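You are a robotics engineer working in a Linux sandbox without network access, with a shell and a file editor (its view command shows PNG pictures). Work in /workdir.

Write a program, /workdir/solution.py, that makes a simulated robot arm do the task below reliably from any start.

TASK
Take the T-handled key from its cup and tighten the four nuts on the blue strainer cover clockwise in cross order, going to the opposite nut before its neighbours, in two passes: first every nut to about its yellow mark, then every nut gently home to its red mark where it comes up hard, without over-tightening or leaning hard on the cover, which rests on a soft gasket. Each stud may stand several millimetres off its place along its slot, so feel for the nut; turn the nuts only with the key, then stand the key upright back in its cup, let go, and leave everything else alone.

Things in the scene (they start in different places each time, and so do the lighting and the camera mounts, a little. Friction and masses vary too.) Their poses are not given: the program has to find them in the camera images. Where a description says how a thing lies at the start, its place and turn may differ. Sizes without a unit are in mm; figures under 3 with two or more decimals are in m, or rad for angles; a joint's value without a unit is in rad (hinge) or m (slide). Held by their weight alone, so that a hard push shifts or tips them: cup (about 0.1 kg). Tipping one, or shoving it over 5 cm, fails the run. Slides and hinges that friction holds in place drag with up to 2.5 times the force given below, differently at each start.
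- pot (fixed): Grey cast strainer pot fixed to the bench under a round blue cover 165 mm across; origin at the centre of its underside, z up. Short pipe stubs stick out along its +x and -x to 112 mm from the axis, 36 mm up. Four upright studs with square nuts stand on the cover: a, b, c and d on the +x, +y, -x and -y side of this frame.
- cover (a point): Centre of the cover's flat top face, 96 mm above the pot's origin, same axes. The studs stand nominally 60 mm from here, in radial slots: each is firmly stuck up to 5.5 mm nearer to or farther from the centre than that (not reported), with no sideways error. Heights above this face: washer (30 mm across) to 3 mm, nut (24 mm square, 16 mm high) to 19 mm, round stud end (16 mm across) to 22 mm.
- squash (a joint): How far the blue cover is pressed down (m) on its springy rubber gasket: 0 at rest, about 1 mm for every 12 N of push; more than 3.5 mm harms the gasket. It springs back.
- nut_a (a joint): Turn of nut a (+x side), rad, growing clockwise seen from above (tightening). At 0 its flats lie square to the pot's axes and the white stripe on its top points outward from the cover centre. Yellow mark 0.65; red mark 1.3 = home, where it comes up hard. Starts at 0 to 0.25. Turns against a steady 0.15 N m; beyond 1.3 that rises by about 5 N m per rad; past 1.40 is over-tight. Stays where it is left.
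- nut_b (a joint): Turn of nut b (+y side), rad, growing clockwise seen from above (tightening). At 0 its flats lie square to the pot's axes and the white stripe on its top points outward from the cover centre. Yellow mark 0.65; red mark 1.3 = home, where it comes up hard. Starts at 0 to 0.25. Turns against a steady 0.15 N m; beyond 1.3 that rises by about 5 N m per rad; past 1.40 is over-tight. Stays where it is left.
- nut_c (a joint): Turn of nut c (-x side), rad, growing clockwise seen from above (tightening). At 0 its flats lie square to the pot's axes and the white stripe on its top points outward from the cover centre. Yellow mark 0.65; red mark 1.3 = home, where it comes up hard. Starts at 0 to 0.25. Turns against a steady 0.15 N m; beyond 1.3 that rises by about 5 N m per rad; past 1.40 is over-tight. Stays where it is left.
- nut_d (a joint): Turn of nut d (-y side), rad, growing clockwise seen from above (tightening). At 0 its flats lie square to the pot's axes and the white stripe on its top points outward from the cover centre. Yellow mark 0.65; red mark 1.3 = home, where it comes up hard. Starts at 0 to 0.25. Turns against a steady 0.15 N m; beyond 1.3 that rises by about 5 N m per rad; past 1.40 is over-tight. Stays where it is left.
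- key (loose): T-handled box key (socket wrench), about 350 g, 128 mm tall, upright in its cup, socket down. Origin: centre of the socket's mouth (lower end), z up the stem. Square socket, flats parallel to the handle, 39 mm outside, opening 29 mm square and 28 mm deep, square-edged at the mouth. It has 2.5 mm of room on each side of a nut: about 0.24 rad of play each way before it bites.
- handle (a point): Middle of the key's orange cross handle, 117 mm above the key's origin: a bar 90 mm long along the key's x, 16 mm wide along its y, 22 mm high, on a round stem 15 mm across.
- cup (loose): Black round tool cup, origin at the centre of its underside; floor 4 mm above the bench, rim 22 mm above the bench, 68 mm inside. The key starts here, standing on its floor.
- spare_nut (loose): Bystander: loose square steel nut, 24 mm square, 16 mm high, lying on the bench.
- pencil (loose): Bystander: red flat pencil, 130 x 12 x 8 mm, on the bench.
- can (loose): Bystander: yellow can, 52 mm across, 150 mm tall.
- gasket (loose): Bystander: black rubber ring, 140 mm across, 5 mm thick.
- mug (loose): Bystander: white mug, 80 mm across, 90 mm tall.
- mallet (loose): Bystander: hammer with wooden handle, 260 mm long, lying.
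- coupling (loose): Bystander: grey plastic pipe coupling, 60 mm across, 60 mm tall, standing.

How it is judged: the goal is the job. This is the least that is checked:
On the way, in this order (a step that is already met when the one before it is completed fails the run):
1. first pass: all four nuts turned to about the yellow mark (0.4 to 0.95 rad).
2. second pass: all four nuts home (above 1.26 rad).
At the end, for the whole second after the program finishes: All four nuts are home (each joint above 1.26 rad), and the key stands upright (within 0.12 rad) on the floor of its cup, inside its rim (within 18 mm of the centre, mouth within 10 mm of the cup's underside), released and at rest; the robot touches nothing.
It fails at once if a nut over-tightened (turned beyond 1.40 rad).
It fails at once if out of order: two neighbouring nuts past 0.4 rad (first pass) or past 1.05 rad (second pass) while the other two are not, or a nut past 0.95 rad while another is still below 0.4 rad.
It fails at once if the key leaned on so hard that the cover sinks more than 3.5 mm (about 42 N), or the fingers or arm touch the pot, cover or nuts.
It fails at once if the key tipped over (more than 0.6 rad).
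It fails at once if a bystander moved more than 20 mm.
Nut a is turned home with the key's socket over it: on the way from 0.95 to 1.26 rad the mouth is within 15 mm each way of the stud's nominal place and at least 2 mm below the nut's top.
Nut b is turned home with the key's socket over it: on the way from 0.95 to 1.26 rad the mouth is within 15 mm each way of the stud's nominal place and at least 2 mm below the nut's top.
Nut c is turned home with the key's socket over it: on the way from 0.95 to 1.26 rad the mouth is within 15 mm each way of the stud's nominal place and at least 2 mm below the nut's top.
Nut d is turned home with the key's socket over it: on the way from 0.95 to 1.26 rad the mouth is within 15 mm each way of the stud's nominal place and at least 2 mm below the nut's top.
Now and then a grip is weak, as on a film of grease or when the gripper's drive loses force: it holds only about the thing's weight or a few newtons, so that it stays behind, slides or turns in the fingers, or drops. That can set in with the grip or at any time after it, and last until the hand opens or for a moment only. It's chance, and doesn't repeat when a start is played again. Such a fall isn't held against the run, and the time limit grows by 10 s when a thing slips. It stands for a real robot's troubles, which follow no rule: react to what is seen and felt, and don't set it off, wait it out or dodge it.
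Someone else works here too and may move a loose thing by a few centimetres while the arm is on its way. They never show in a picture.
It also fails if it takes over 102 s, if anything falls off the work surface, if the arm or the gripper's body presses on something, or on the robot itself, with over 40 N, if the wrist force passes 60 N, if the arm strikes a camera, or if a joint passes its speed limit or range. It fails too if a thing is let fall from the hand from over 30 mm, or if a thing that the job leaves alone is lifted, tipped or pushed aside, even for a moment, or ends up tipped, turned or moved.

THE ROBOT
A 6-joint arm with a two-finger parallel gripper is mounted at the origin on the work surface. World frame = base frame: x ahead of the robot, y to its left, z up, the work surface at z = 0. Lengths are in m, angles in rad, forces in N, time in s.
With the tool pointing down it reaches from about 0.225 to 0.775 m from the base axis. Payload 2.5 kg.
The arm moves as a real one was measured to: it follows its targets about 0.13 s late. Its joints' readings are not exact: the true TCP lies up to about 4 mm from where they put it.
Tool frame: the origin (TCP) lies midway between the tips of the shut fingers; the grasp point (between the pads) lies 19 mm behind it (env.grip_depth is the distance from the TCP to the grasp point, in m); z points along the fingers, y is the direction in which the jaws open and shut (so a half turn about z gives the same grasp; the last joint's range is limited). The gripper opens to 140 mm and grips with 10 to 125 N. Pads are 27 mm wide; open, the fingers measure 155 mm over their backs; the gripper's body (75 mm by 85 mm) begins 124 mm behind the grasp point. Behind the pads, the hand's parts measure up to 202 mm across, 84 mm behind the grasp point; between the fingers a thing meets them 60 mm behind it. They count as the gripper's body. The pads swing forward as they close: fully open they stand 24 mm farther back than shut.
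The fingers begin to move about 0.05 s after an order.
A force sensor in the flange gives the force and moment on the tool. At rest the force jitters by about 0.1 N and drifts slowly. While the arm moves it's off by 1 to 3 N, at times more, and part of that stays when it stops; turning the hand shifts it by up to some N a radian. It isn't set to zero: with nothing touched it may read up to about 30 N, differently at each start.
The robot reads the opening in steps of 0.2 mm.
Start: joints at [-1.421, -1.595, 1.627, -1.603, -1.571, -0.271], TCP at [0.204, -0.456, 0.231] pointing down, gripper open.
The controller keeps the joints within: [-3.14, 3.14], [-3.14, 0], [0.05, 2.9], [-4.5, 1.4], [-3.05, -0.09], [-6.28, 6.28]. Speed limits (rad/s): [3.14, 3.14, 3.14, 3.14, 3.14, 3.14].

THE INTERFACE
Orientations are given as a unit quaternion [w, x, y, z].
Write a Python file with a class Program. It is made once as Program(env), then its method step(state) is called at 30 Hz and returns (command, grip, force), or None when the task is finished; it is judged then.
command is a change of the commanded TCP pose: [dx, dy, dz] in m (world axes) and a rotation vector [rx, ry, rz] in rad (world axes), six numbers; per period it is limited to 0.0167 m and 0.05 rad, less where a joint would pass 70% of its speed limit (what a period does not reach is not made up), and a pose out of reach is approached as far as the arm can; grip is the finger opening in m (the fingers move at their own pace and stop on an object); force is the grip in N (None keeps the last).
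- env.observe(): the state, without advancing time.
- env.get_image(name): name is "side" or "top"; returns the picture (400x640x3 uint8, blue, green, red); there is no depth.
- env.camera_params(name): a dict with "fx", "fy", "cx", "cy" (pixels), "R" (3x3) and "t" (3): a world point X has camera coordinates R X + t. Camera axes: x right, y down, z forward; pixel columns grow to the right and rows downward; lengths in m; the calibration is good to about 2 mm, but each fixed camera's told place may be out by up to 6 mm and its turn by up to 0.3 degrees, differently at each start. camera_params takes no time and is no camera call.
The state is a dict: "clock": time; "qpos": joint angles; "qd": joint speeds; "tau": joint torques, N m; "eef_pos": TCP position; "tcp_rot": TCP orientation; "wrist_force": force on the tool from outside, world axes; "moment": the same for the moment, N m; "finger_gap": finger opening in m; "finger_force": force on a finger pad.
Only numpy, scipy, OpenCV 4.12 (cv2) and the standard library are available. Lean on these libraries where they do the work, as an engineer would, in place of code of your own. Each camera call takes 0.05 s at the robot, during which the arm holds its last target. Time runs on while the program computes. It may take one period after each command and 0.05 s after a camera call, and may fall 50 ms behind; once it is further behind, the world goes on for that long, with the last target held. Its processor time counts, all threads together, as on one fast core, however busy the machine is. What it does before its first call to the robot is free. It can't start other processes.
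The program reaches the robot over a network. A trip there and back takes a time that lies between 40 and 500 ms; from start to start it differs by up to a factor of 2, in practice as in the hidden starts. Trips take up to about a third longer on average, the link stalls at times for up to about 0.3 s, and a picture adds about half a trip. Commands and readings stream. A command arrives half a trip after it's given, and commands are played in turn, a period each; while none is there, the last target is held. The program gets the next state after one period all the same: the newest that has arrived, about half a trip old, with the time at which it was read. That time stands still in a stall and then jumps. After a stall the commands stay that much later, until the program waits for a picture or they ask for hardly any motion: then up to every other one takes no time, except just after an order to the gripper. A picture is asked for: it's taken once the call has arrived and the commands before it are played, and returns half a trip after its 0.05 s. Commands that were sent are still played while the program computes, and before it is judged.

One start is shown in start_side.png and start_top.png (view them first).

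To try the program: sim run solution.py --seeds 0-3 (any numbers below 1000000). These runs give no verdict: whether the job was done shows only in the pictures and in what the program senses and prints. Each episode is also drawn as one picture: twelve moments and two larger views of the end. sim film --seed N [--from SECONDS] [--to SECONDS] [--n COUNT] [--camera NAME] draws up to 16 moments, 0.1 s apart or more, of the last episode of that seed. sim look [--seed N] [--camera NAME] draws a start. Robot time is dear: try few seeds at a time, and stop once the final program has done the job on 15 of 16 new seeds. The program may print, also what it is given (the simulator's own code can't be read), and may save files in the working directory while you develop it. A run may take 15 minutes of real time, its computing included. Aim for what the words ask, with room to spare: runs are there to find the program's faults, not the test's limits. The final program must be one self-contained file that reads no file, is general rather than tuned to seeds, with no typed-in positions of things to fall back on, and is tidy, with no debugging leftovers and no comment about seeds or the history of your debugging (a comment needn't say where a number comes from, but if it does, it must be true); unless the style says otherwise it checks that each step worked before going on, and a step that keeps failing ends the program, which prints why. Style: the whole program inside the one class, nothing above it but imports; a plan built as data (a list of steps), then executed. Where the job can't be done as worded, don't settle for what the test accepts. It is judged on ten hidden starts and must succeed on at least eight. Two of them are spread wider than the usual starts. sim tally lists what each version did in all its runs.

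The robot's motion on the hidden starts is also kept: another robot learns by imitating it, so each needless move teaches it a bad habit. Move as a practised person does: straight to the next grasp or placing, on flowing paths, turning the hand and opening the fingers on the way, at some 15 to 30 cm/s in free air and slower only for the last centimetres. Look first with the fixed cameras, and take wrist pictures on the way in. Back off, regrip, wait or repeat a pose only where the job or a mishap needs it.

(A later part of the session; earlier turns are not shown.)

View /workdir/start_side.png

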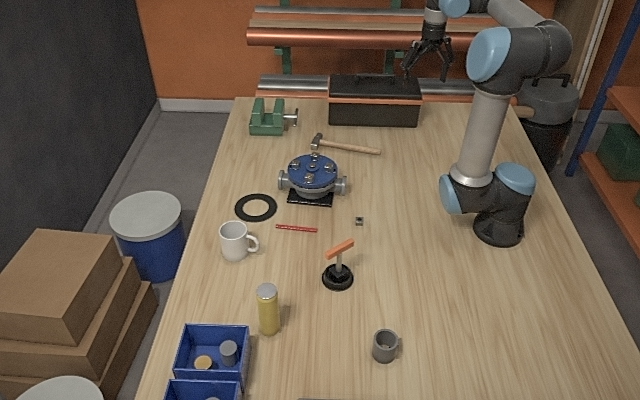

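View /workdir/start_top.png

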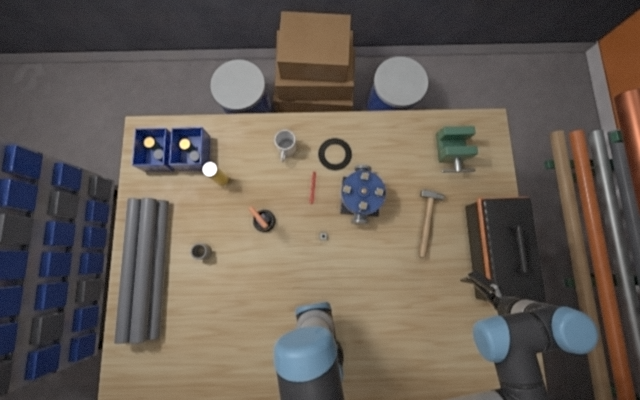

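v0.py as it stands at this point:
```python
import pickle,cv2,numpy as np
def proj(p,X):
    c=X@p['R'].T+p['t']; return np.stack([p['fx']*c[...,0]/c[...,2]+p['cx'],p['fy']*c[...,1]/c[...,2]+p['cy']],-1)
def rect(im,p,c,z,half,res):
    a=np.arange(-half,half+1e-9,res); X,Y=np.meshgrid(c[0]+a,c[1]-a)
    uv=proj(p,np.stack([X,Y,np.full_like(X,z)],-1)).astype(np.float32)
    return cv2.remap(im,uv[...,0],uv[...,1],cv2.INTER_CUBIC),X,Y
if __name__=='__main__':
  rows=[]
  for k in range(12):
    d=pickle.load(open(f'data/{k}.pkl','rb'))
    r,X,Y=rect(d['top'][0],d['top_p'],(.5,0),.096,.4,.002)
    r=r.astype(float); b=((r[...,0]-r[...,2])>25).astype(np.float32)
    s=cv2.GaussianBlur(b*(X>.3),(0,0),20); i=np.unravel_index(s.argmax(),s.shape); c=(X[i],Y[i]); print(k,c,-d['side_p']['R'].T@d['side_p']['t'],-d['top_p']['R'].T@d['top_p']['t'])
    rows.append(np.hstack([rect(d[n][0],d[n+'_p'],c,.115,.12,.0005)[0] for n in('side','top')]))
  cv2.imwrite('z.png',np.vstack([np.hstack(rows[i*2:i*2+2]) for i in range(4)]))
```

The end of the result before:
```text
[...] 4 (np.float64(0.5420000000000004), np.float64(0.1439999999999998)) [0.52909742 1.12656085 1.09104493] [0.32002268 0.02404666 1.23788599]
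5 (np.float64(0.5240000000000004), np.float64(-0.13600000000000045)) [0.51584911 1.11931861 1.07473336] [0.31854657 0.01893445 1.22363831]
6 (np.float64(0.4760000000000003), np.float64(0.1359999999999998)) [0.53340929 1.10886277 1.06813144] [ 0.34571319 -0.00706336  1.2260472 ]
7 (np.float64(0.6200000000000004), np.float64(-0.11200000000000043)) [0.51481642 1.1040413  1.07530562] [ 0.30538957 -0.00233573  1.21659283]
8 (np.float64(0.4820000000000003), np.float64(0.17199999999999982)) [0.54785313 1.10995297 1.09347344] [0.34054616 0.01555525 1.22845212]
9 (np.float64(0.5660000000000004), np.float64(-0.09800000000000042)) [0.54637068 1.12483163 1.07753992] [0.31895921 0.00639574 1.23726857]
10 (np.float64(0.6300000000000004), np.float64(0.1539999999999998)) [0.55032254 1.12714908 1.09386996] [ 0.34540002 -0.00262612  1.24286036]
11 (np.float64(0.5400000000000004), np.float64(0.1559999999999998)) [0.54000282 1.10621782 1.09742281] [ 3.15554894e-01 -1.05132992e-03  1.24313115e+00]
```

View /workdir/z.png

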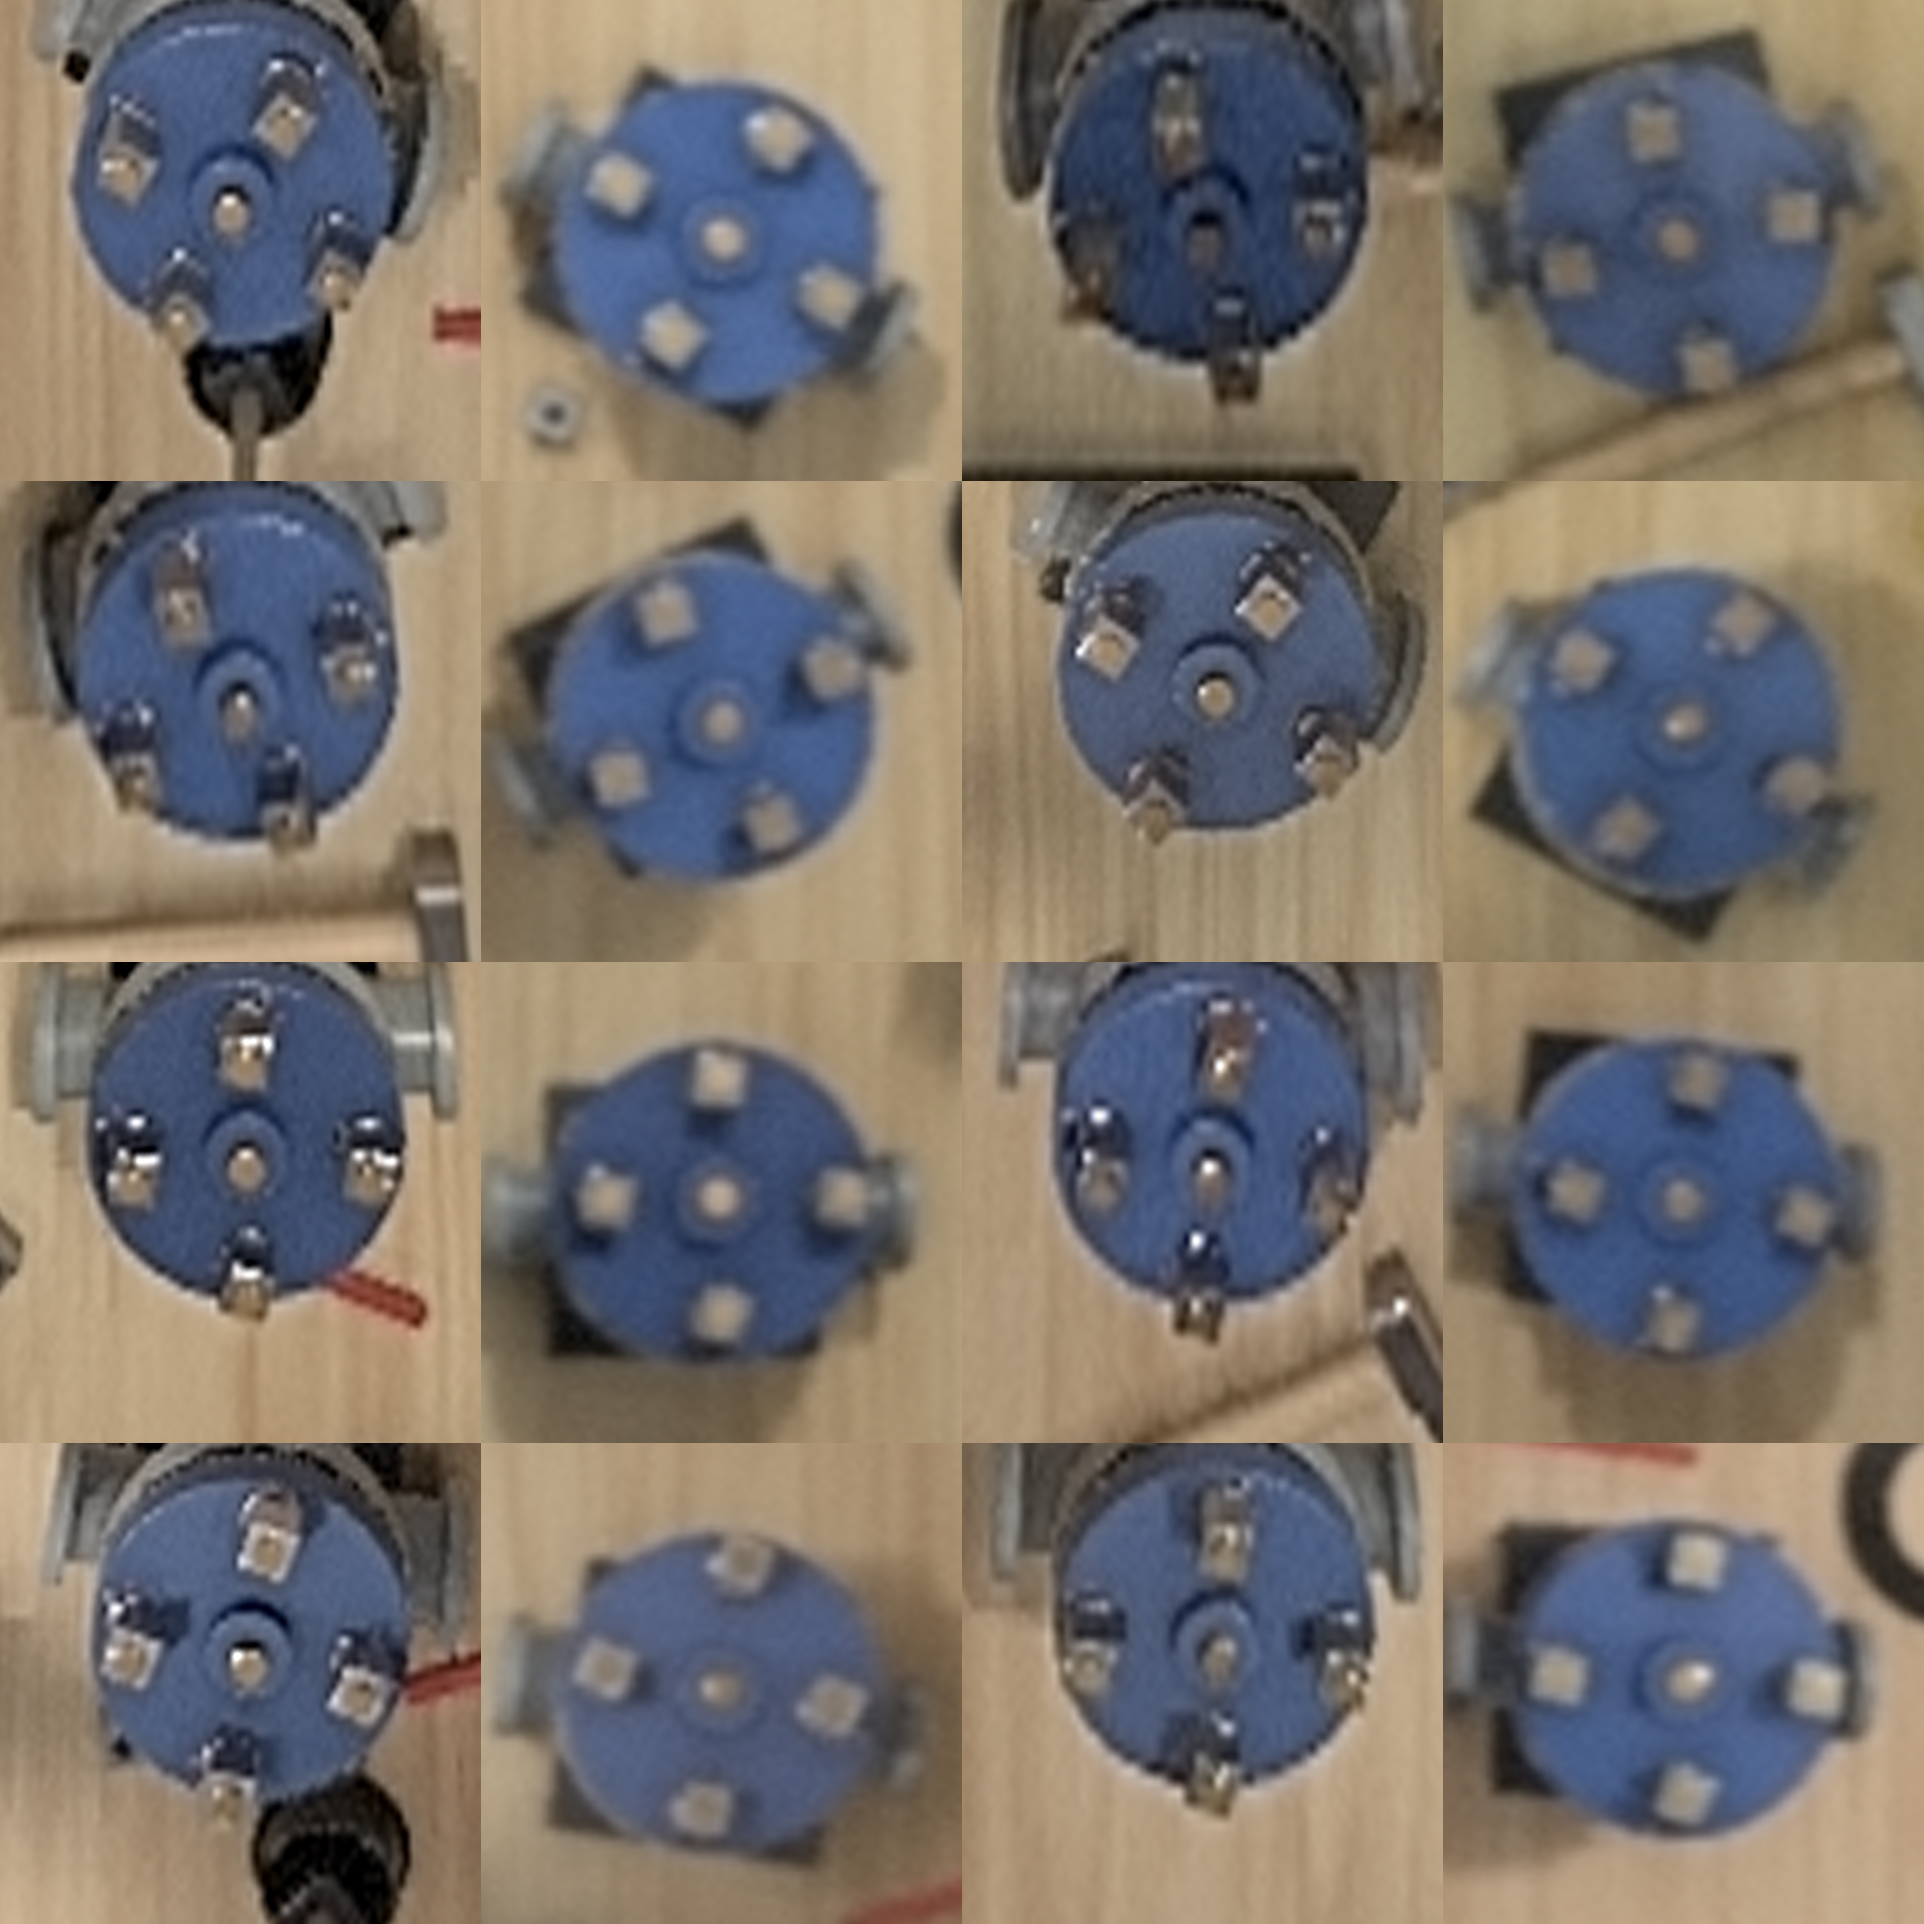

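```bash
cd /workdir; cat > v1.py <<'E'
from v0 import *
rows=[]
for k in range(12):
    d=pickle.load(open(f'data/{k}.pkl','rb'))
    r,X,Y=rect(d['top'][0],d['top_p'],(.5,0),.128,.33,.002)
    r=r.astype(float); b=np.clip((r[...,2]-r[...,1])/(r[...,2]+10)-.2,0,.2)*((r[...,1]-r[...,0])/(r[...,2]+10)>.1)
    s=cv2.GaussianBlur(b,(0,0),5); i=np.unravel_index(s.argmax(),s.shape); c=(X[i],Y[i]); 
    o=[]
    for n in('side','top'):
        u,v=proj(d[n+'_p'],np.array([*c,.07])).astype(int)
        o.append(cv2.resize(d[n][0][v-32:v+32,u-32:u+32],None,fx=5,fy=5,interpolation=cv2.INTER_CUBIC))
        u,v=proj(d[n+'_p'],np.array([*c,.128])).astype(int); print(d[n][0][v,u],end=' ')
    print(k,np.round(c,3),d['st2']['clock'],np.std(d['top'][0]*1.-d['top'][1]).round(2),np.std(d['side'][0]*1.-d['side'][1]).round(2))
    rows.append(np.hstack(o))
cv2.imwrite('z.png',np.vstack([np.hstack(rows[i*3:i*3+3]) for i in range(4)]))
E
python3 v1.py
```

View /workdir/z.png

```text
[128 158 188] [ 92 123 173] 0 [ 0.48  -0.146] 0.7167 2.49 4.04
[113 149 172] [ 73  96 164] 1 [0.552 0.038] 0.7167 2.47 4.12
[82 68 63] [ 75  93 156] 2 [ 0.54  -0.024] 0.7333 2.59 4.02
[ 92 119 174] [ 69  94 149] 3 [ 0.474 -0.216] 0.825 2.49 4.04
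[111 145 181] [ 78 108 158] 4 [ 0.59  -0.176] 0.9917 2.84 3.84
[ 92 122 175] [ 69  88 133] 5 [0.564 0.102] 0.8333 2.9 3.8
[ 88 114 140] [ 59  75 127] 6 [0.594 0.03 ] 0.9167 2.5 3.92
[106 137 191] [ 98 131 189] 7 [0.442 0.26 ] 0.9 2.66 4.44
[107 135 158] [ 58  73 127] 8 [ 0.566 -0.002] 0.8333 2.6 3.75
[ 94 129 186] [ 95 125 179] 9 [0.458 0.074] 0.7167 2.63 3.68
[111 140 174] [ 89 118 174] 10 [ 0.61  -0.136] 0.6583 2.64 3.68
[110 138 179] [ 65  87 138] 11 [ 0.446 -0.226] 0.95 2.25 3.77
```

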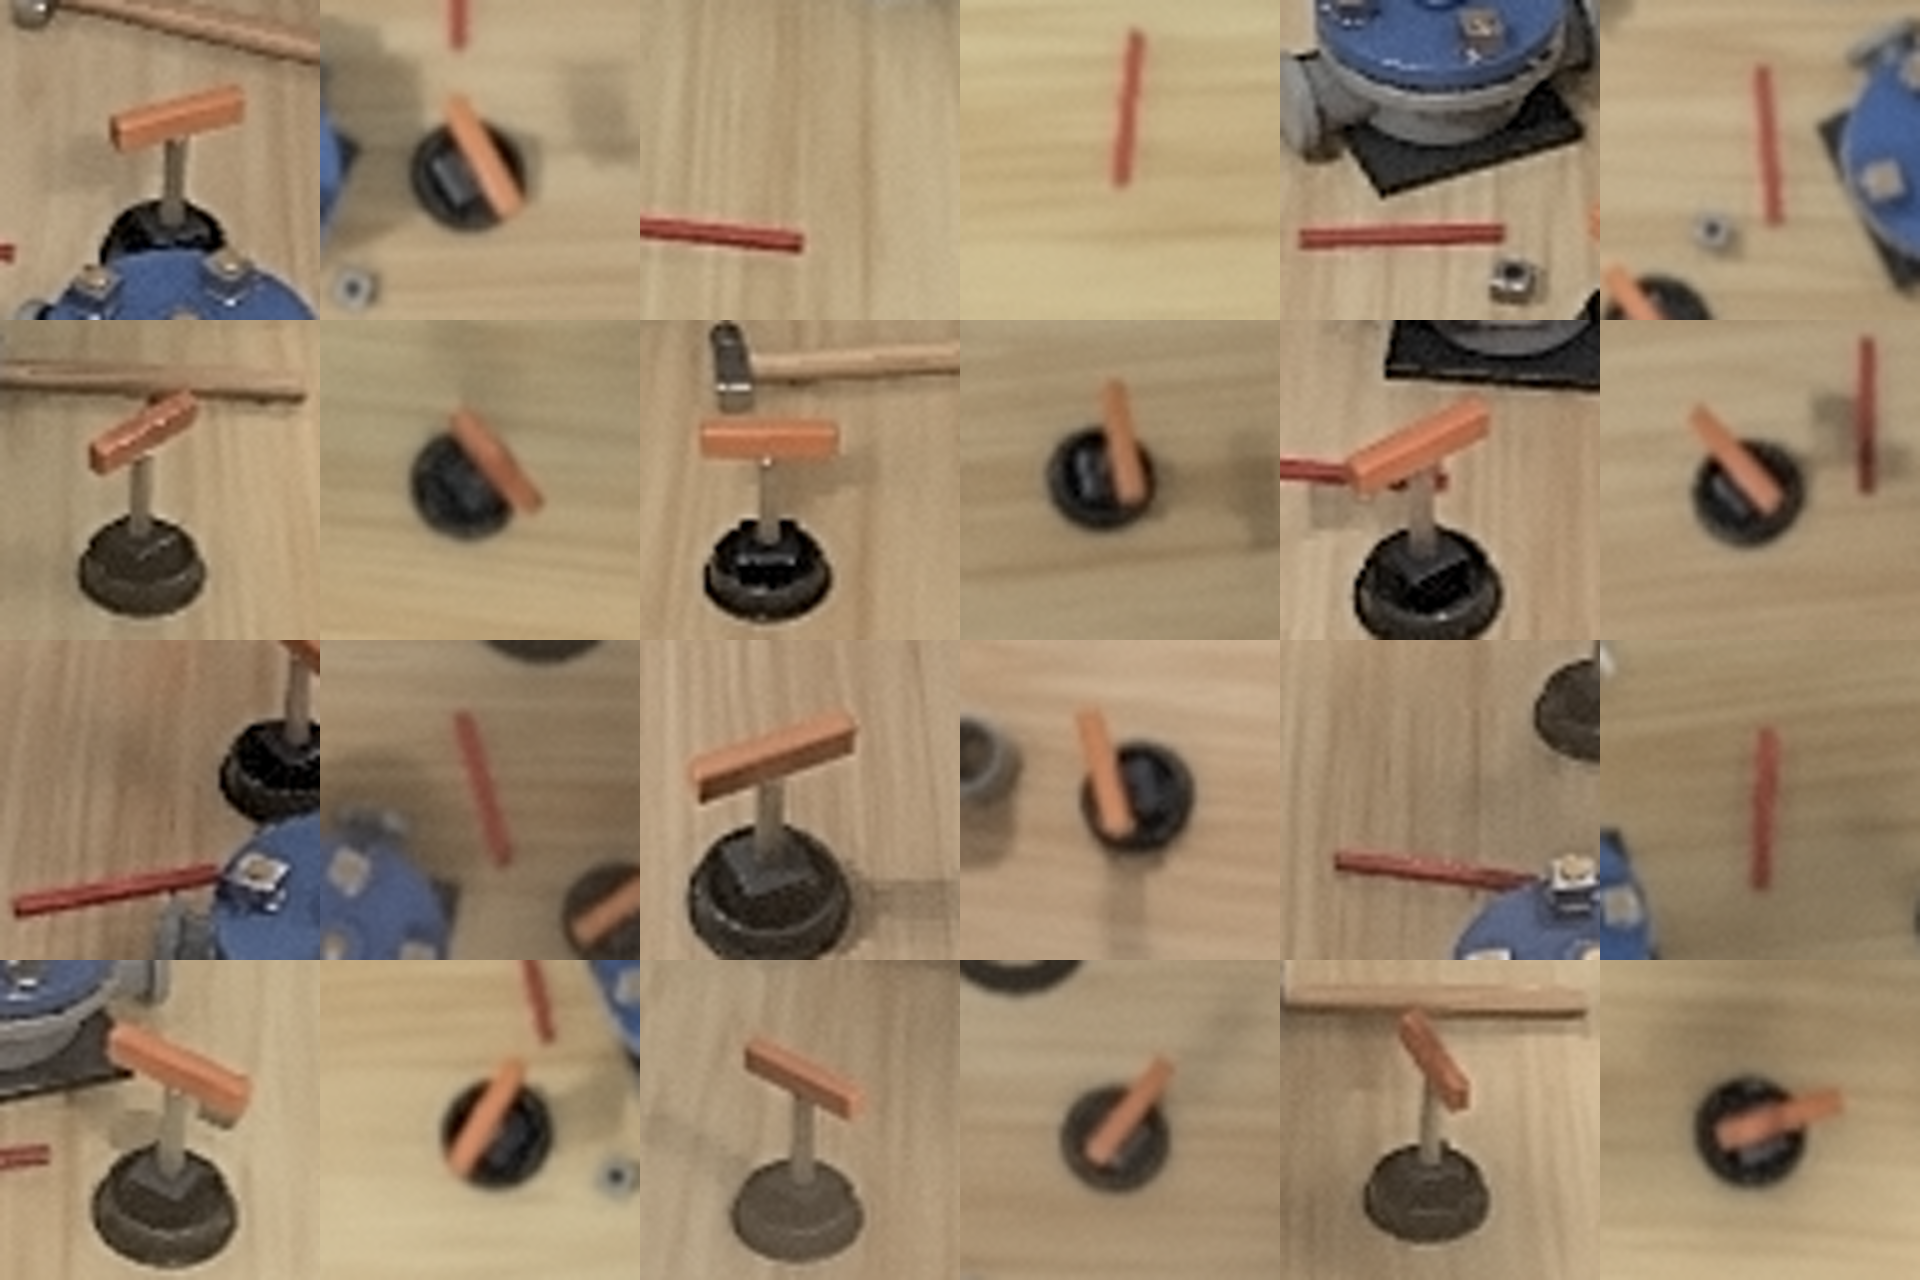

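```bash
cd /workdir; cat > vis.py <<'E'
import cv2, numpy as np
from scipy.optimize import least_squares
from scipy.special import ndtr
from scipy.spatial.transform import Rotation
class V:
    COVER_Z=.096; COVER_R=.0825; NUT_TOP=.115; STUD_TOP=.118; STUD_R=.060
    HANDLE_Z=.117; FLOOR_Z=.004
    def project(s,cam,P):
        c=np.asarray(P)@cam['R'].T+cam['t']
        return c[...,:2]/c[...,2:]*[cam['fx'],cam['fy']]+[cam['cx'],cam['cy']]
    def sample(s,img,cam,P):
        uv=s.project(cam,P).astype(np.float32)
        return cv2.remap(img,uv[...,0],uv[...,1],cv2.INTER_LINEAR)
    def plane(s,centre,half,step,z):
        a=np.arange(-half,half+step/2,step)
        x,y=np.meshgrid(centre[0]+a,centre[1]+a)
        return np.stack([x,y,np.full_like(x,z)],-1)
    def prism(s,xy,yaw,radius,z0,z1,n):
        a=yaw+(np.arange(n)+.5)*2*np.pi/n
        ring=np.c_[xy[0]+radius*np.cos(a),xy[1]+radius*np.sin(a)]
        return np.r_[np.c_[ring,np.full(n,z0)],np.c_[ring,np.full(n,z1)]]
    def depth(s,cam,P,pix):
        uv=s.project(cam,P)
        h=uv[cv2.convexHull(uv.astype(np.float32),returnPoints=False)[:,0]]
        e=np.roll(h,-1,0)-h
        n=np.c_[-e[:,1],e[:,0]]/np.linalg.norm(e,axis=1)[:,None]
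        return pix@n.T-(h*n).sum(1)
    def patch(s,img,cam,P,margin):
        uv=s.project(cam,P)
        lo=np.maximum(uv.min(0)-margin,0).astype(int); hi=np.minimum(uv.max(0)+margin+1,img.shape[1::-1]).astype(int)
        v,u=np.mgrid[lo[1]:hi[1],lo[0]:hi[0]].reshape(2,-1)
        return np.c_[u,v].astype(float),img[v,u]
    def blue(s,img):
        b,g,r=cv2.split(img.astype(np.float32))
        return (b-r)/(b+r+20)
    def find_cover(s,img,cam):
        P=s.plane((.52,0),.42,.004,s.COVER_Z)
        m=(s.sample(s.blue(img),cam,P)>.1).astype(np.float32)
        r=np.linalg.norm(s.plane((0,0),.104,.004,0),axis=2)
        k=np.where(r<s.COVER_R,1.,np.where(r<.104,-1.5,0))/(r<s.COVER_R).sum()
        sc=cv2.filter2D(m,-1,k)
        i=np.unravel_index(sc.argmax(),sc.shape)
        return P[i][:2],sc[i]
    def rough_yaw(s,img,cam,c):
        a,r=np.meshgrid(np.arange(72)*2*np.pi/72,np.arange(.052,.069,.004))
        b=s.sample(s.blue(img),cam,np.stack([c[0]+r*np.cos(a),c[1]+r*np.sin(a),np.full_like(a,s.NUT_TOP)],-1))
        return np.angle(-(b*np.exp(4j*a)).sum())/4
    def fit_nut(s,img,cam,c,xy,yaw,blur,free=True,dbg=None):
        pix,col=s.patch(img,cam,s.prism(xy,0,.024,s.COVER_Z,s.NUT_TOP,8),1)
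        keep=s.depth(cam,s.prism(c,0,s.COVER_R,s.COVER_Z,s.COVER_Z,24)[:24],pix).min(1)>1.3*blur
        pix,col=pix[keep],col[keep].astype(float)
        def res(p,full=False):
            box=s.prism(xy+p[:2]/1000,yaw+p[2]/10,.024/2**.5,s.COVER_Z+.001,s.NUT_TOP,4)
            top=ndtr(s.depth(cam,box[4:],pix)/blur).prod(1)
            side=np.maximum(ndtr(s.depth(cam,box,pix).min(1)/blur)-top,0)
            A=np.c_[np.ones(len(pix)),top,side]
            ch=np.c_[col[:,0]-col[:,2],col.mean(1)*s.LUM]
            r=A@np.linalg.lstsq(A,ch,rcond=None)[0]-ch
            return np.r_[r.ravel(),p[2]*s.PRI]
        f=least_squares(res,[0,0,0],diff_step=None,ftol=1e-3,loss='soft_l1',f_scale=8)
        return xy+f.x[:2]/1000,yaw+f.x[2]/10,np.sqrt(np.mean(f.fun**2))
    LUM=1;PRI=0
E
cat > v2.py <<'E'
from vis import *
import pickle,time
v=V()
D=[pickle.load(open(f'data/{k}.pkl','rb')) for k in range(12)]
for blur,lum in((1,1),(1,0),(.8,1),(1.2,1),(1,2)):
  v.LUM=lum;out=[]
  for d in D:
    o=[]
    for j in range(2):
      im,cam=d['top'][j],d['top_p'];t=time.time()
      c,sc=v.find_cover(im,cam);yaw=v.rough_yaw(im,cam,c)
      N=[v.fit_nut(im,cam,c,c+.06*np.array([np.cos(yaw+i*np.pi/2),np.sin(yaw+i*np.pi/2)]),yaw-.125,blur) for i in range(4)]
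      P=np.array([n[0] for n in N]);d1=P[0]-P[2];d2=P[1]-P[3]
      a1=np.arctan2(d1[1],d1[0]);a2=np.arctan2(d2[1],d2[0])-np.pi/2;y=(a1+a2)/2
      R=np.array([[np.cos(y),np.sin(y)],[-np.sin(y),np.cos(y)]]);Q=P@R.T;cc=np.array([(Q[1,0]+Q[3,0])/2,(Q[0,1]+Q[2,1])/2])
      o.append(np.r_[(a1-a2)*60,np.linalg.norm(Q-cc,axis=1)*1000-60,[y-n[1] for n in N],np.mean([n[2] for n in N])])
    out.append(o)
    if (blur,lum)==(1,1):print(round(sc,2),np.round(o[0],2),round(time.time()-t,3))
  out=np.array(out);print(blur,lum,'lat',out[:,:,0].std().round(2),'rep',(out[:,0]-out[:,1]).std(0).round(2),'ang',out[:,:,5:9].mean().round(3),out[:,:,5:9].std().round(3),out[:,:,9].mean())
E
python3 v2.py
```

```text
0.75 [ 0.19  1.24 -1.48 -0.12 -4.64  0.08  0.28  0.11  0.18 12.01] 0.217
0.69 [ 0.47 -0.21 -2.41 -2.26  1.33  0.23  0.17  0.26  0.22  7.4 ] 0.21
0.76 [ 0.12  1.48  3.69 -1.21 -3.23  0.24  0.14  0.19  0.12 10.95] 0.174
0.74 [ 0.11  4.63 -0.81  2.    3.61  0.22  0.12  0.18  0.17  7.72] 0.28
0.73 [-0.16  1.95  0.27 -2.22 -1.37  0.36  0.15  0.27  0.25  9.77] 0.129
0.79 [-0.09 -0.21  3.2  -3.25  1.94  0.22  0.1   0.16  0.11  9.18] 0.116
0.62 [ 0.38 -2.34  1.4   0.51  3.37  0.26  0.75  0.25  0.16  9.18] 0.179
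0.73 [ 0.15  1.37  2.26  5.93 -2.5   0.07  0.09  0.09  0.23 10.66] 0.196
0.75 [0.15 1.28 2.82 2.38 5.57 0.1  0.11 0.08 0.12 8.41] 0.167
0.74 [-0.25  2.08 -0.26  3.75 -1.22  0.07  0.21  0.16  0.15  9.53] 0.16
0.71 [-0.15  1.78 -3.02  6.05 -1.48  0.4   0.11  0.11  0.26  9.11] 0.192
0.76 [-0.42  2.2   2.89  1.4   6.35  0.1  -0.28  0.11  0.16  9.4 ] 0.179
1 1 lat 0.25 rep [0.08 0.24 0.37 0.11 0.36 0.12 0.05 0.04 0.08 0.06] ang 0.176 0.142 9.422296108793539
1 0 lat 0.36 rep [0.05 0.28 0.3  0.17 0.67 0.21 0.02 0.03 0.02 0.06] ang 0.147 0.239 6.162468806866708
0.8 1 lat 0.23 rep [0.06 0.22 0.29 0.08 0.28 0.02 0.01 0.06 0.04 0.07] ang 0.159 0.086 10.056627276153515
1.2 1 lat 0.26 rep [0.06 0.28 0.28 0.13 0.31 0.13 0.07 0.03 0.05 0.06] ang 0.185 0.116 8.93131499780463
1 2 lat 0.27 rep [0.1  0.24 0.2  0.19 0.35 0.02 0.02 0.04 0.06 0.12] ang 0.18 0.102 14.929702463812795
```

```bash
cd /workdir; cat >> vis.py <<'E'
    def orange(s,img):
        b,g,r=cv2.split(img.astype(np.float32))
        bench=(slice(150,300),slice(240,420))
        k=np.median(r[bench]/(g[bench]+1))
        return np.clip((r-k*g)/(r+40),0,None)
    def bar(s,centre,yaw,pitch=0.):
        box=np.array([[x,y,z] for z in(-.011,.011) for x in(-.045,.045) for y in(-.008,.008)])
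        return centre+Rotation.from_euler('yz',[pitch,yaw]).apply(box)
    def find_key(s,views):
        P=s.plane((.52,0),.42,.004,s.FLOOR_Z+s.HANDLE_Z)
        m=[cv2.GaussianBlur(np.minimum(s.sample(s.orange(i),c,P),.2),(0,0),2.5) for i,c in views]
        img,cam=views[0]
        grey=cv2.cvtColor(img,cv2.COLOR_BGR2GRAY).astype(np.float32)
        g=s.sample(grey,cam,P*[1,1,.1])
        dark=np.clip(1-cv2.GaussianBlur(g,(0,0),5)/np.median(g),0,.4)
        sc=m[0]*m[1]*dark
        i=np.unravel_index(sc.argmax(),sc.shape)
        c=P[i]
        a,r=np.meshgrid(np.arange(60)*np.pi/60,np.linspace(-.04,.04,21))
        line=np.stack([c[0]+r*np.cos(a),c[1]+r*np.sin(a),np.full_like(a,c[2])],-1)
        o=cv2.GaussianBlur(np.minimum(s.orange(img),.2),(0,0),1)
        return c,a[0,s.sample(o,cam,line).sum(0).argmax()],sc[i]
    def fit_bar(s,img,cam,c,yaw,blur):
        pix,val=s.patch(s.orange(img),cam,s.bar(c,yaw),7)
        val=np.minimum(val/np.percentile(val,95),1)
        def res(p):
            return ndtr(s.depth(cam,s.bar(c+[p[0]/1000,p[1]/1000,0],yaw+p[2]/45),pix).min(1)/blur+p[3])-val
        f=least_squares(res,[0,0,0,0],loss='soft_l1',f_scale=.3,ftol=1e-4)
        return c+[f.x[0]/1000,f.x[1]/1000,0],yaw+f.x[2]/45,np.sqrt(np.mean(f.fun**2)),f.x[3]
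    def fit_cup(s,img,cam,c):
        pix,col=s.patch(img,cam,s.prism(c,0,.04,0,.022,8),5)
        g=col[:,2].astype(float); 
        lo,hi=np.percentile(g,[15,80]); val=np.clip((hi-g)/(hi-lo),0,1)
        keep=s.patch(s.orange(img),cam,s.prism(c,0,.04,0,.022,8),5)[1]<.05
        def res(p):
            return (ndtr(s.depth(cam,s.prism(c+p[:2]/1000,0,p[2]/1000,0,.022,20),pix).min(1))-val)[keep]
        f=least_squares(res,[0,0,38],loss='soft_l1',f_scale=.2,ftol=1e-4)
        return c+f.x[:2]/1000,f.x[2]
E
cat > v3.py <<'E'
from vis import *
import pickle,time
v=V();np.set_printoptions(precision=3,suppress=True,linewidth=200)
D=[pickle.load(open(f'data/{k}.pkl','rb')) for k in range(12)]
for d in D:
    t=time.time()
    views=[(d[n][0],d[n+'_p']) for n in('top','side')]
    c,y,sc=v.find_key(views)
    a=v.fit_bar(*views[0],c,y,1.);b=v.fit_bar(*views[1],c,y,.7)
    cu=v.fit_cup(*views[0],a[0][:2]);cs=v.fit_cup(*views[1],b[0][:2])
    print(round(sc*1000,1),a[0][:2],(b[0]-a[0])[:2]*1000,np.array([a[1],b[1]-a[1],a[2],b[2],a[3],b[3]]),(cu[0]-a[0][:2])*1000,(cs[0]-b[0][:2])*1000,np.array([cu[1],cs[1],time.time()-t]))
E
python3 v3.py
```

```text
10.4 [ 0.48  -0.138] [-6.119  8.388] [ 0.507 -0.028  0.162  0.101  1.169 -0.242] [2.777 2.284] [-1.045 26.632] [46.42  52.949  0.343]
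9.2 [0.611 0.295] [ 4.077 -6.233] [ 1.509  0.028  0.108  0.124  1.076 -0.068] [ 1.74  -1.441] [1.711 2.594] [43.623 40.7    0.198]
10.0 [0.414 0.058] [1.667 1.046] [ 0.695 -0.015  0.123  0.128  1.559 -0.315] [-0.903 -2.727] [-0.929  3.075] [45.485 40.642  0.268]
11.5 [ 0.482 -0.211] [6.922 0.207] [0.728 0.105 0.099 0.205 0.816 0.553] [-0.419  1.004] [ 0.727 12.646] [43.582 39.88   0.253]
11.8 [ 0.605 -0.17 ] [ 7.877 11.56 ] [ 0.104 -0.079  0.161  0.193  1.381  0.23 ] [3.664 0.794] [0.811 5.175] [44.403 38.413  0.243]
12.7 [0.572 0.115] [7.046 8.671] [ 0.721 -0.083  0.137  0.204  1.324 -0.022] [0.087 4.084] [-4.076  5.221] [43.892 39.63   0.276]
8.8 [ 0.516 -0.078] [-0.176  4.037] [ 2.183  0.024  0.208  0.165  2.126 -0.527] [0.46  1.747] [ 2.942 10.311] [45.318 41.045  0.271]
8.5 [0.452 0.264] [9.692 3.802] [ 0.378  0.035  0.152  0.133  1.442 -0.667] [ 0.336 -1.274] [-1.893  5.834] [44.583 41.728  0.217]
10.9 [ 0.47  -0.158] [-6.741 -8.647] [ 0.441 -0.014  0.155  0.177  1.059 -0.789] [-0.726  3.281] [1.653 7.932] [43.769 41.118  0.225]
12.8 [0.461 0.066] [-5.752 13.3  ] [ 2.569  0.006  0.194  0.112  1.797 -0.279] [-4.969 -0.917] [-2.106  4.937] [43.871 40.165  0.283]
9.4 [ 0.606 -0.131] [2.905 8.493] [ 2.473  0.05   0.128  0.15   1.477 -0.036] [ 5.707 -4.658] [4.442 4.458] [43.987 41.63   0.267]
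10.2 [ 0.444 -0.223] [ 14.556 -12.516] [1.901 0.006 0.149 0.21  1.584 0.383] [ 0.655 -1.06 ] [ 0.293 13.878] [44.021 41.526  0.244]
```

```bash
cd /workdir; cat > v4.py <<'E'
from vis import *
import pickle,time
v=V();rows=[]
for k in range(12):
    d=pickle.load(open(f'data/{k}.pkl','rb'))
    views=[(d[n][0],d[n+'_p']) for n in('top','side')]
    c,y,sc=v.find_key(views);o=[]
    for img,cam in views:
        u,w=v.project(cam,c).astype(int)
        b,g,r=cv2.split(img.astype(np.float32));kk=np.median(r[150:300,240:420]/g[150:300,240:420])
        for m in (img,cv2.cvtColor(np.clip(60+(r-kk*g)*3,0,255).astype(np.uint8),8),cv2.cvtColor(np.clip(60+(r-kk*g)/(r+40)*600,0,255).astype(np.uint8),8)):
            o.append(cv2.resize(m[w-20:w+20,u-20:u+20],None,fx=4,fy=4,interpolation=0))
    rows.append(np.hstack(o))
cv2.imwrite('z.png',np.vstack([np.hstack(rows[i*2:i*2+2]) for i in range(6)]))
E
python3 v4.py
```

View /workdir/z.png

```text
/workdir/v4.py:10: RuntimeWarning: divide by zero encountered in divide
  b,g,r=cv2.split(img.astype(np.float32));kk=np.median(r[150:300,240:420]/g[150:300,240:420])
/workdir/v4.py:10: RuntimeWarning: invalid value encountered in divide
  b,g,r=cv2.split(img.astype(np.float32));kk=np.median(r[150:300,240:420]/g[150:300,240:420])
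/workdir/v4.py:11: RuntimeWarning: invalid value encountered in cast
  for m in (img,cv2.cvtColor(np.clip(60+(r-kk*g)*3,0,255).astype(np.uint8),8),cv2.cvtColor(np.clip(60+(r-kk*g)/(r+40)*600,0,255).astype(np.uint8),8)):
```

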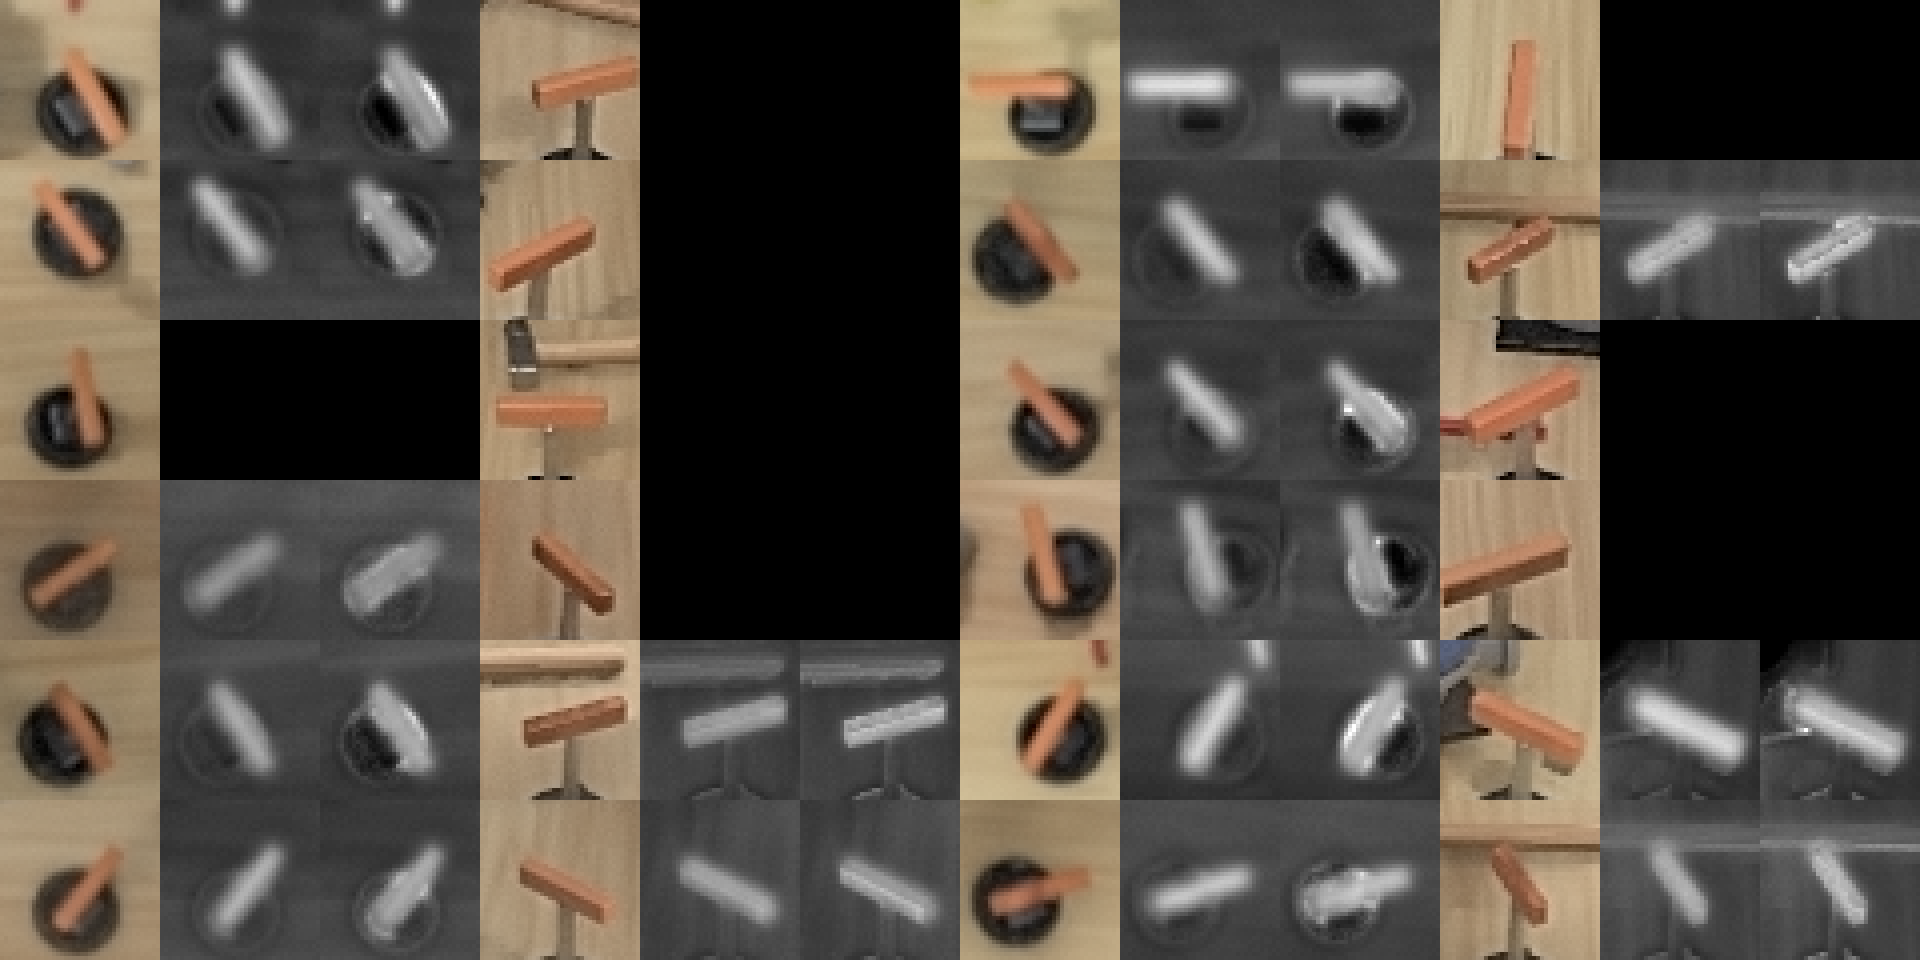

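```bash
cd /workdir; python3 - <<'E'
s=open('vis.py').read()
s=s.replace("np.clip((r-k*g)/(r+40),0,None)","np.clip((r-k*g)/200,0,None)")
a=s.index("        val=np.minimum(val/np.perc");b=s.index("    def fit_cup")
s=s[:a]+'''        w=int(np.ptp(pix[:,0]))+1
        def res(p):
            m=np.clip(.5+s.depth(cam,s.bar(c+[p[0]/1000,p[1]/1000,0],yaw+p[2]/45),pix).min(1),0,1)
            m=cv2.GaussianBlur(m.reshape(-1,w),(0,0),blur).ravel()
            return m*p[3]+p[4]-val
        val=val/np.percentile(val,97)
        f=least_squares(res,[0,0,0,1,0],loss='soft_l1',f_scale=.1,ftol=1e-4)
        return c+[f.x[0]/1000,f.x[1]/1000,0],yaw+f.x[2]/45,np.sqrt(np.mean(f.fun**2)),f.x[3]
'''+s[b:]
open('vis.py','w').write(s)
E
sed -i 's/c,y,1\.)/c,y,1.5)/; s/c,y,\.7)/c,y,1.2)/' v3.py; python3 v3.py
cat > ex_body.py <<'E'
import pickle
class Program(V):
    def __init__(s,env):
        s.env=env; s.st=env.observe(); s.pos=s.st['eef_pos'].copy()
        s.R=Rotation.from_quat(s.st['tcp_rot'],scalar_first=True).as_matrix(); s.yaw=np.arctan2(s.R[1,0],s.R[0,0])
        s.grip=.14; s.force=40; s.log=[]; s.pics={}; s.tag=''; s.g=s.run()
        s.cam={n:env.camera_params(n) for n in('top','side')}
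    def step(s,st):
        s.st=st; p,y=s.pos.copy(),s.yaw
        try: next(s.g)
        except StopIteration:
            pickle.dump((s.log,s.pics,s.cam),open('ex.pkl','wb')); return None
        s.log.append(dict(st,cmd=np.r_[s.pos,s.yaw],tag=s.tag))
        return np.r_[s.pos-p,0,0,s.yaw-y],s.grip,s.force
    def move(s,p,y=None,T=1):
        p0,y0=s.pos.copy(),s.yaw; y=y0 if y is None else y; n=int(T*30)
        for i in range(1,n+1):
            u=i/n;u=u*u*(3-2*u); s.pos=p0+(np.array(p)-p0)*u; s.yaw=y0+(y-y0)*u; yield
    def wait(s,T):
        for i in range(int(T*30)): yield
    def pic(s,tag):
        s.pics[tag]=({n:s.env.get_image(n) for n in('top','side')},s.env.observe()); return [(s.pics[tag][0][n],s.cam[n]) for n in('top','side')]
    def run(s):
        views=s.pic('start')
        c,y,_=s.find_key(views); a=s.fit_bar(*views[0],c,y,1.5); b=s.fit_bar(*views[1],c,y,1.2)
        k=a[0]*.6+b[0]*.4; ky=s.yaw+(a[1]-s.yaw+np.pi/2)%np.pi-np.pi/2
        im,cam=views[0]; c,sc=s.find_cover(im,cam);yaw=s.rough_yaw(im,cam,c)
        N=[s.fit_nut(im,cam,c,c+.06*np.array([np.cos(yaw+i*np.pi/2),np.sin(yaw+i*np.pi/2)]),yaw-.125,.8) for i in range(4)]
        print(k,ky,N)
        off=(k-a[0])[:2]
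        s.grip=.06
        yield from s.move([*k[:2],.2],ky,2.5); yield from s.wait(.3); s.pic('pre')
        zg=.121-.019
        yield from s.move([*k[:2],zg],T=1); yield from s.wait(.3)
        s.tag='close'; s.grip=0; s.force=100; yield from s.wait(1.2); s.pic('closed')
        s.tag='lift'; yield from s.move([*k[:2],zg+.14],T=1); yield from s.wait(.6); s.pic('lift')
        dz=zg-.004
        y0=s.yaw+(yaw-.125-s.yaw+np.pi/4)%(np.pi/2)-np.pi/4
        n=N[0][0]+off
        s.tag='go'; yield from s.move([*n,dz+.128],y0,1.5); yield from s.wait(.6); s.pic('hover')
        for j,d in enumerate([(0,0),(5,0),(-5,0),(0,5),(0,-5),(10,0),(0,10),(-10,0),(0,-10)]):
            s.tag=f'm{j}'; yield from s.move([*(n+np.array(d)/1000),dz+.123],T=.5); yield from s.wait(.5)
            f0=s.st['wrist_force'].copy(); s.tag=f'd{j}'
            while s.st['wrist_force'][2]-f0[2]<5 and s.pos[2]>dz+.108:
                s.pos=s.pos-[0,0,.004/30]; yield
            s.tag=f'h{j}'; yield from s.wait(.7)
            if s.pos[2]<=dz+.108:
                s.pic('in'); 
            s.tag=f'u{j}'; yield from s.move([*s.pos[:2],dz+.123],T=.5)
        for i in (2,1,3):
            s.tag='go'; yield from s.move([*(N[i][0]+off),dz+.128],y0,1.); yield from s.wait(.6); s.pic(f'hover{i}')
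        yield from s.move(s.pos,y0-np.pi/4,1); yield from s.wait(.6); s.pic('t45')
        yield from s.move(s.pos,y0-np.pi/2,1); yield from s.wait(.6); s.pic('t90')
E
cat vis.py ex_body.py > ex.py; sim run ex.py --seeds 2
```

```text
10.8 [ 0.48  -0.138] [-6.227  7.86 ] [0.476 0.019 0.102 0.062 1.157 0.887] [2.74  1.918] [-2.224 21.854] [46.543 52.782  0.276]
9.9 [0.612 0.298] [  2.479 -11.488] [1.539 0.003 0.05  0.064 1.045 0.863] [ 1.176 -4.173] [2.497 4.747] [44.223 41.438  0.193]
9.9 [0.416 0.06 ] [ 0.15  -1.693] [0.68  0.014 0.061 0.058 1.26  0.852] [-2.669 -4.284] [-1.516  3.84 ] [45.445 41.641  0.177]
10.5 [ 0.483 -0.213] [5.503 1.651] [0.723 0.1   0.047 0.097 1.113 0.832] [-1.443  2.538] [ 1.318 11.965] [43.437 41.26   0.178]
10.8 [ 0.609 -0.171] [ 4.407 11.73 ] [ 0.084 -0.05   0.065  0.064  1.029  0.777] [-0.167  1.001] [0.397 4.814] [44.789 39.974  0.236]
11.6 [0.575 0.118] [4.338 5.569] [ 0.646 -0.019  0.062  0.137  1.226  0.882] [-2.573  1.183] [-4.079  5.258] [44.03  40.673  0.231]
6.6 [ 0.516 -0.077] [0.062 1.678] [ 2.211 -0.039  0.093  0.083  1.017  0.775] [0.734 1.159] [ 3.541 10.619] [45.38  42.049  0.244]
7.7 [0.456 0.267] [ 5.673 -0.131] [0.397 0.02  0.076 0.072 1.052 0.8  ] [-3.794 -3.623] [-1.928  7.305] [44.571 42.227  0.198]
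8.0 [ 0.469 -0.159] [-5.461 -7.907] [0.44  0.013 0.083 0.139 1.072 0.838] [0.5   5.081] [2.45  8.187] [43.772 42.074  0.185]
11.7 [0.458 0.069] [-3.877 10.955] [ 2.585 -0.018  0.137  0.063  1.158  0.86 ] [-2.055 -3.142] [-0.815  4.61 ] [44.084 41.146  0.191]
8.2 [ 0.609 -0.133] [-0.773  9.799] [2.501 0.003 0.066 0.062 1.217 0.792] [ 2.811 -2.642] [5.127 4.96 ] [44.081 42.159  0.173]
8.4 [ 0.445 -0.227] [13.383 -9.185] [ 1.929 -0.014  0.059  0.117  1.12   0.822] [-0.086  2.957] [ 1.125 13.866] [44.139 42.48   0.245]
seed 2: ran (57.01 s, 0.12 s of it while the program computed)
  peaks (forces smoothed over 0.04 s; joint_speed as a share of its limit): {'wrist_N': 10.64, 'joint_speed': 0.36}
  printed:
    [ 0.61092249 -0.16629332  0.121     ] 0.08732431120976414 [(array([0.60378423, 0.14688686]), np.float64(-0.19108546928822523), np.float64(9.39079459330147)), (array([0.54113229, 0.20624793]), np.float64(-0.13163871505798716), np.float64(9.676886676282184)), (array([0.48414248, 0.14568356]), np.float64(-0.16633078030391307), np.float64(10.982331081165784)), (array([0.54239639, 0.08749239]), np.float64(-0.25059558850513636), np.float64(10.890659008332298))]
seed 2 drawn, picture: /workdir/pics/film_13_2.png
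1 run
```

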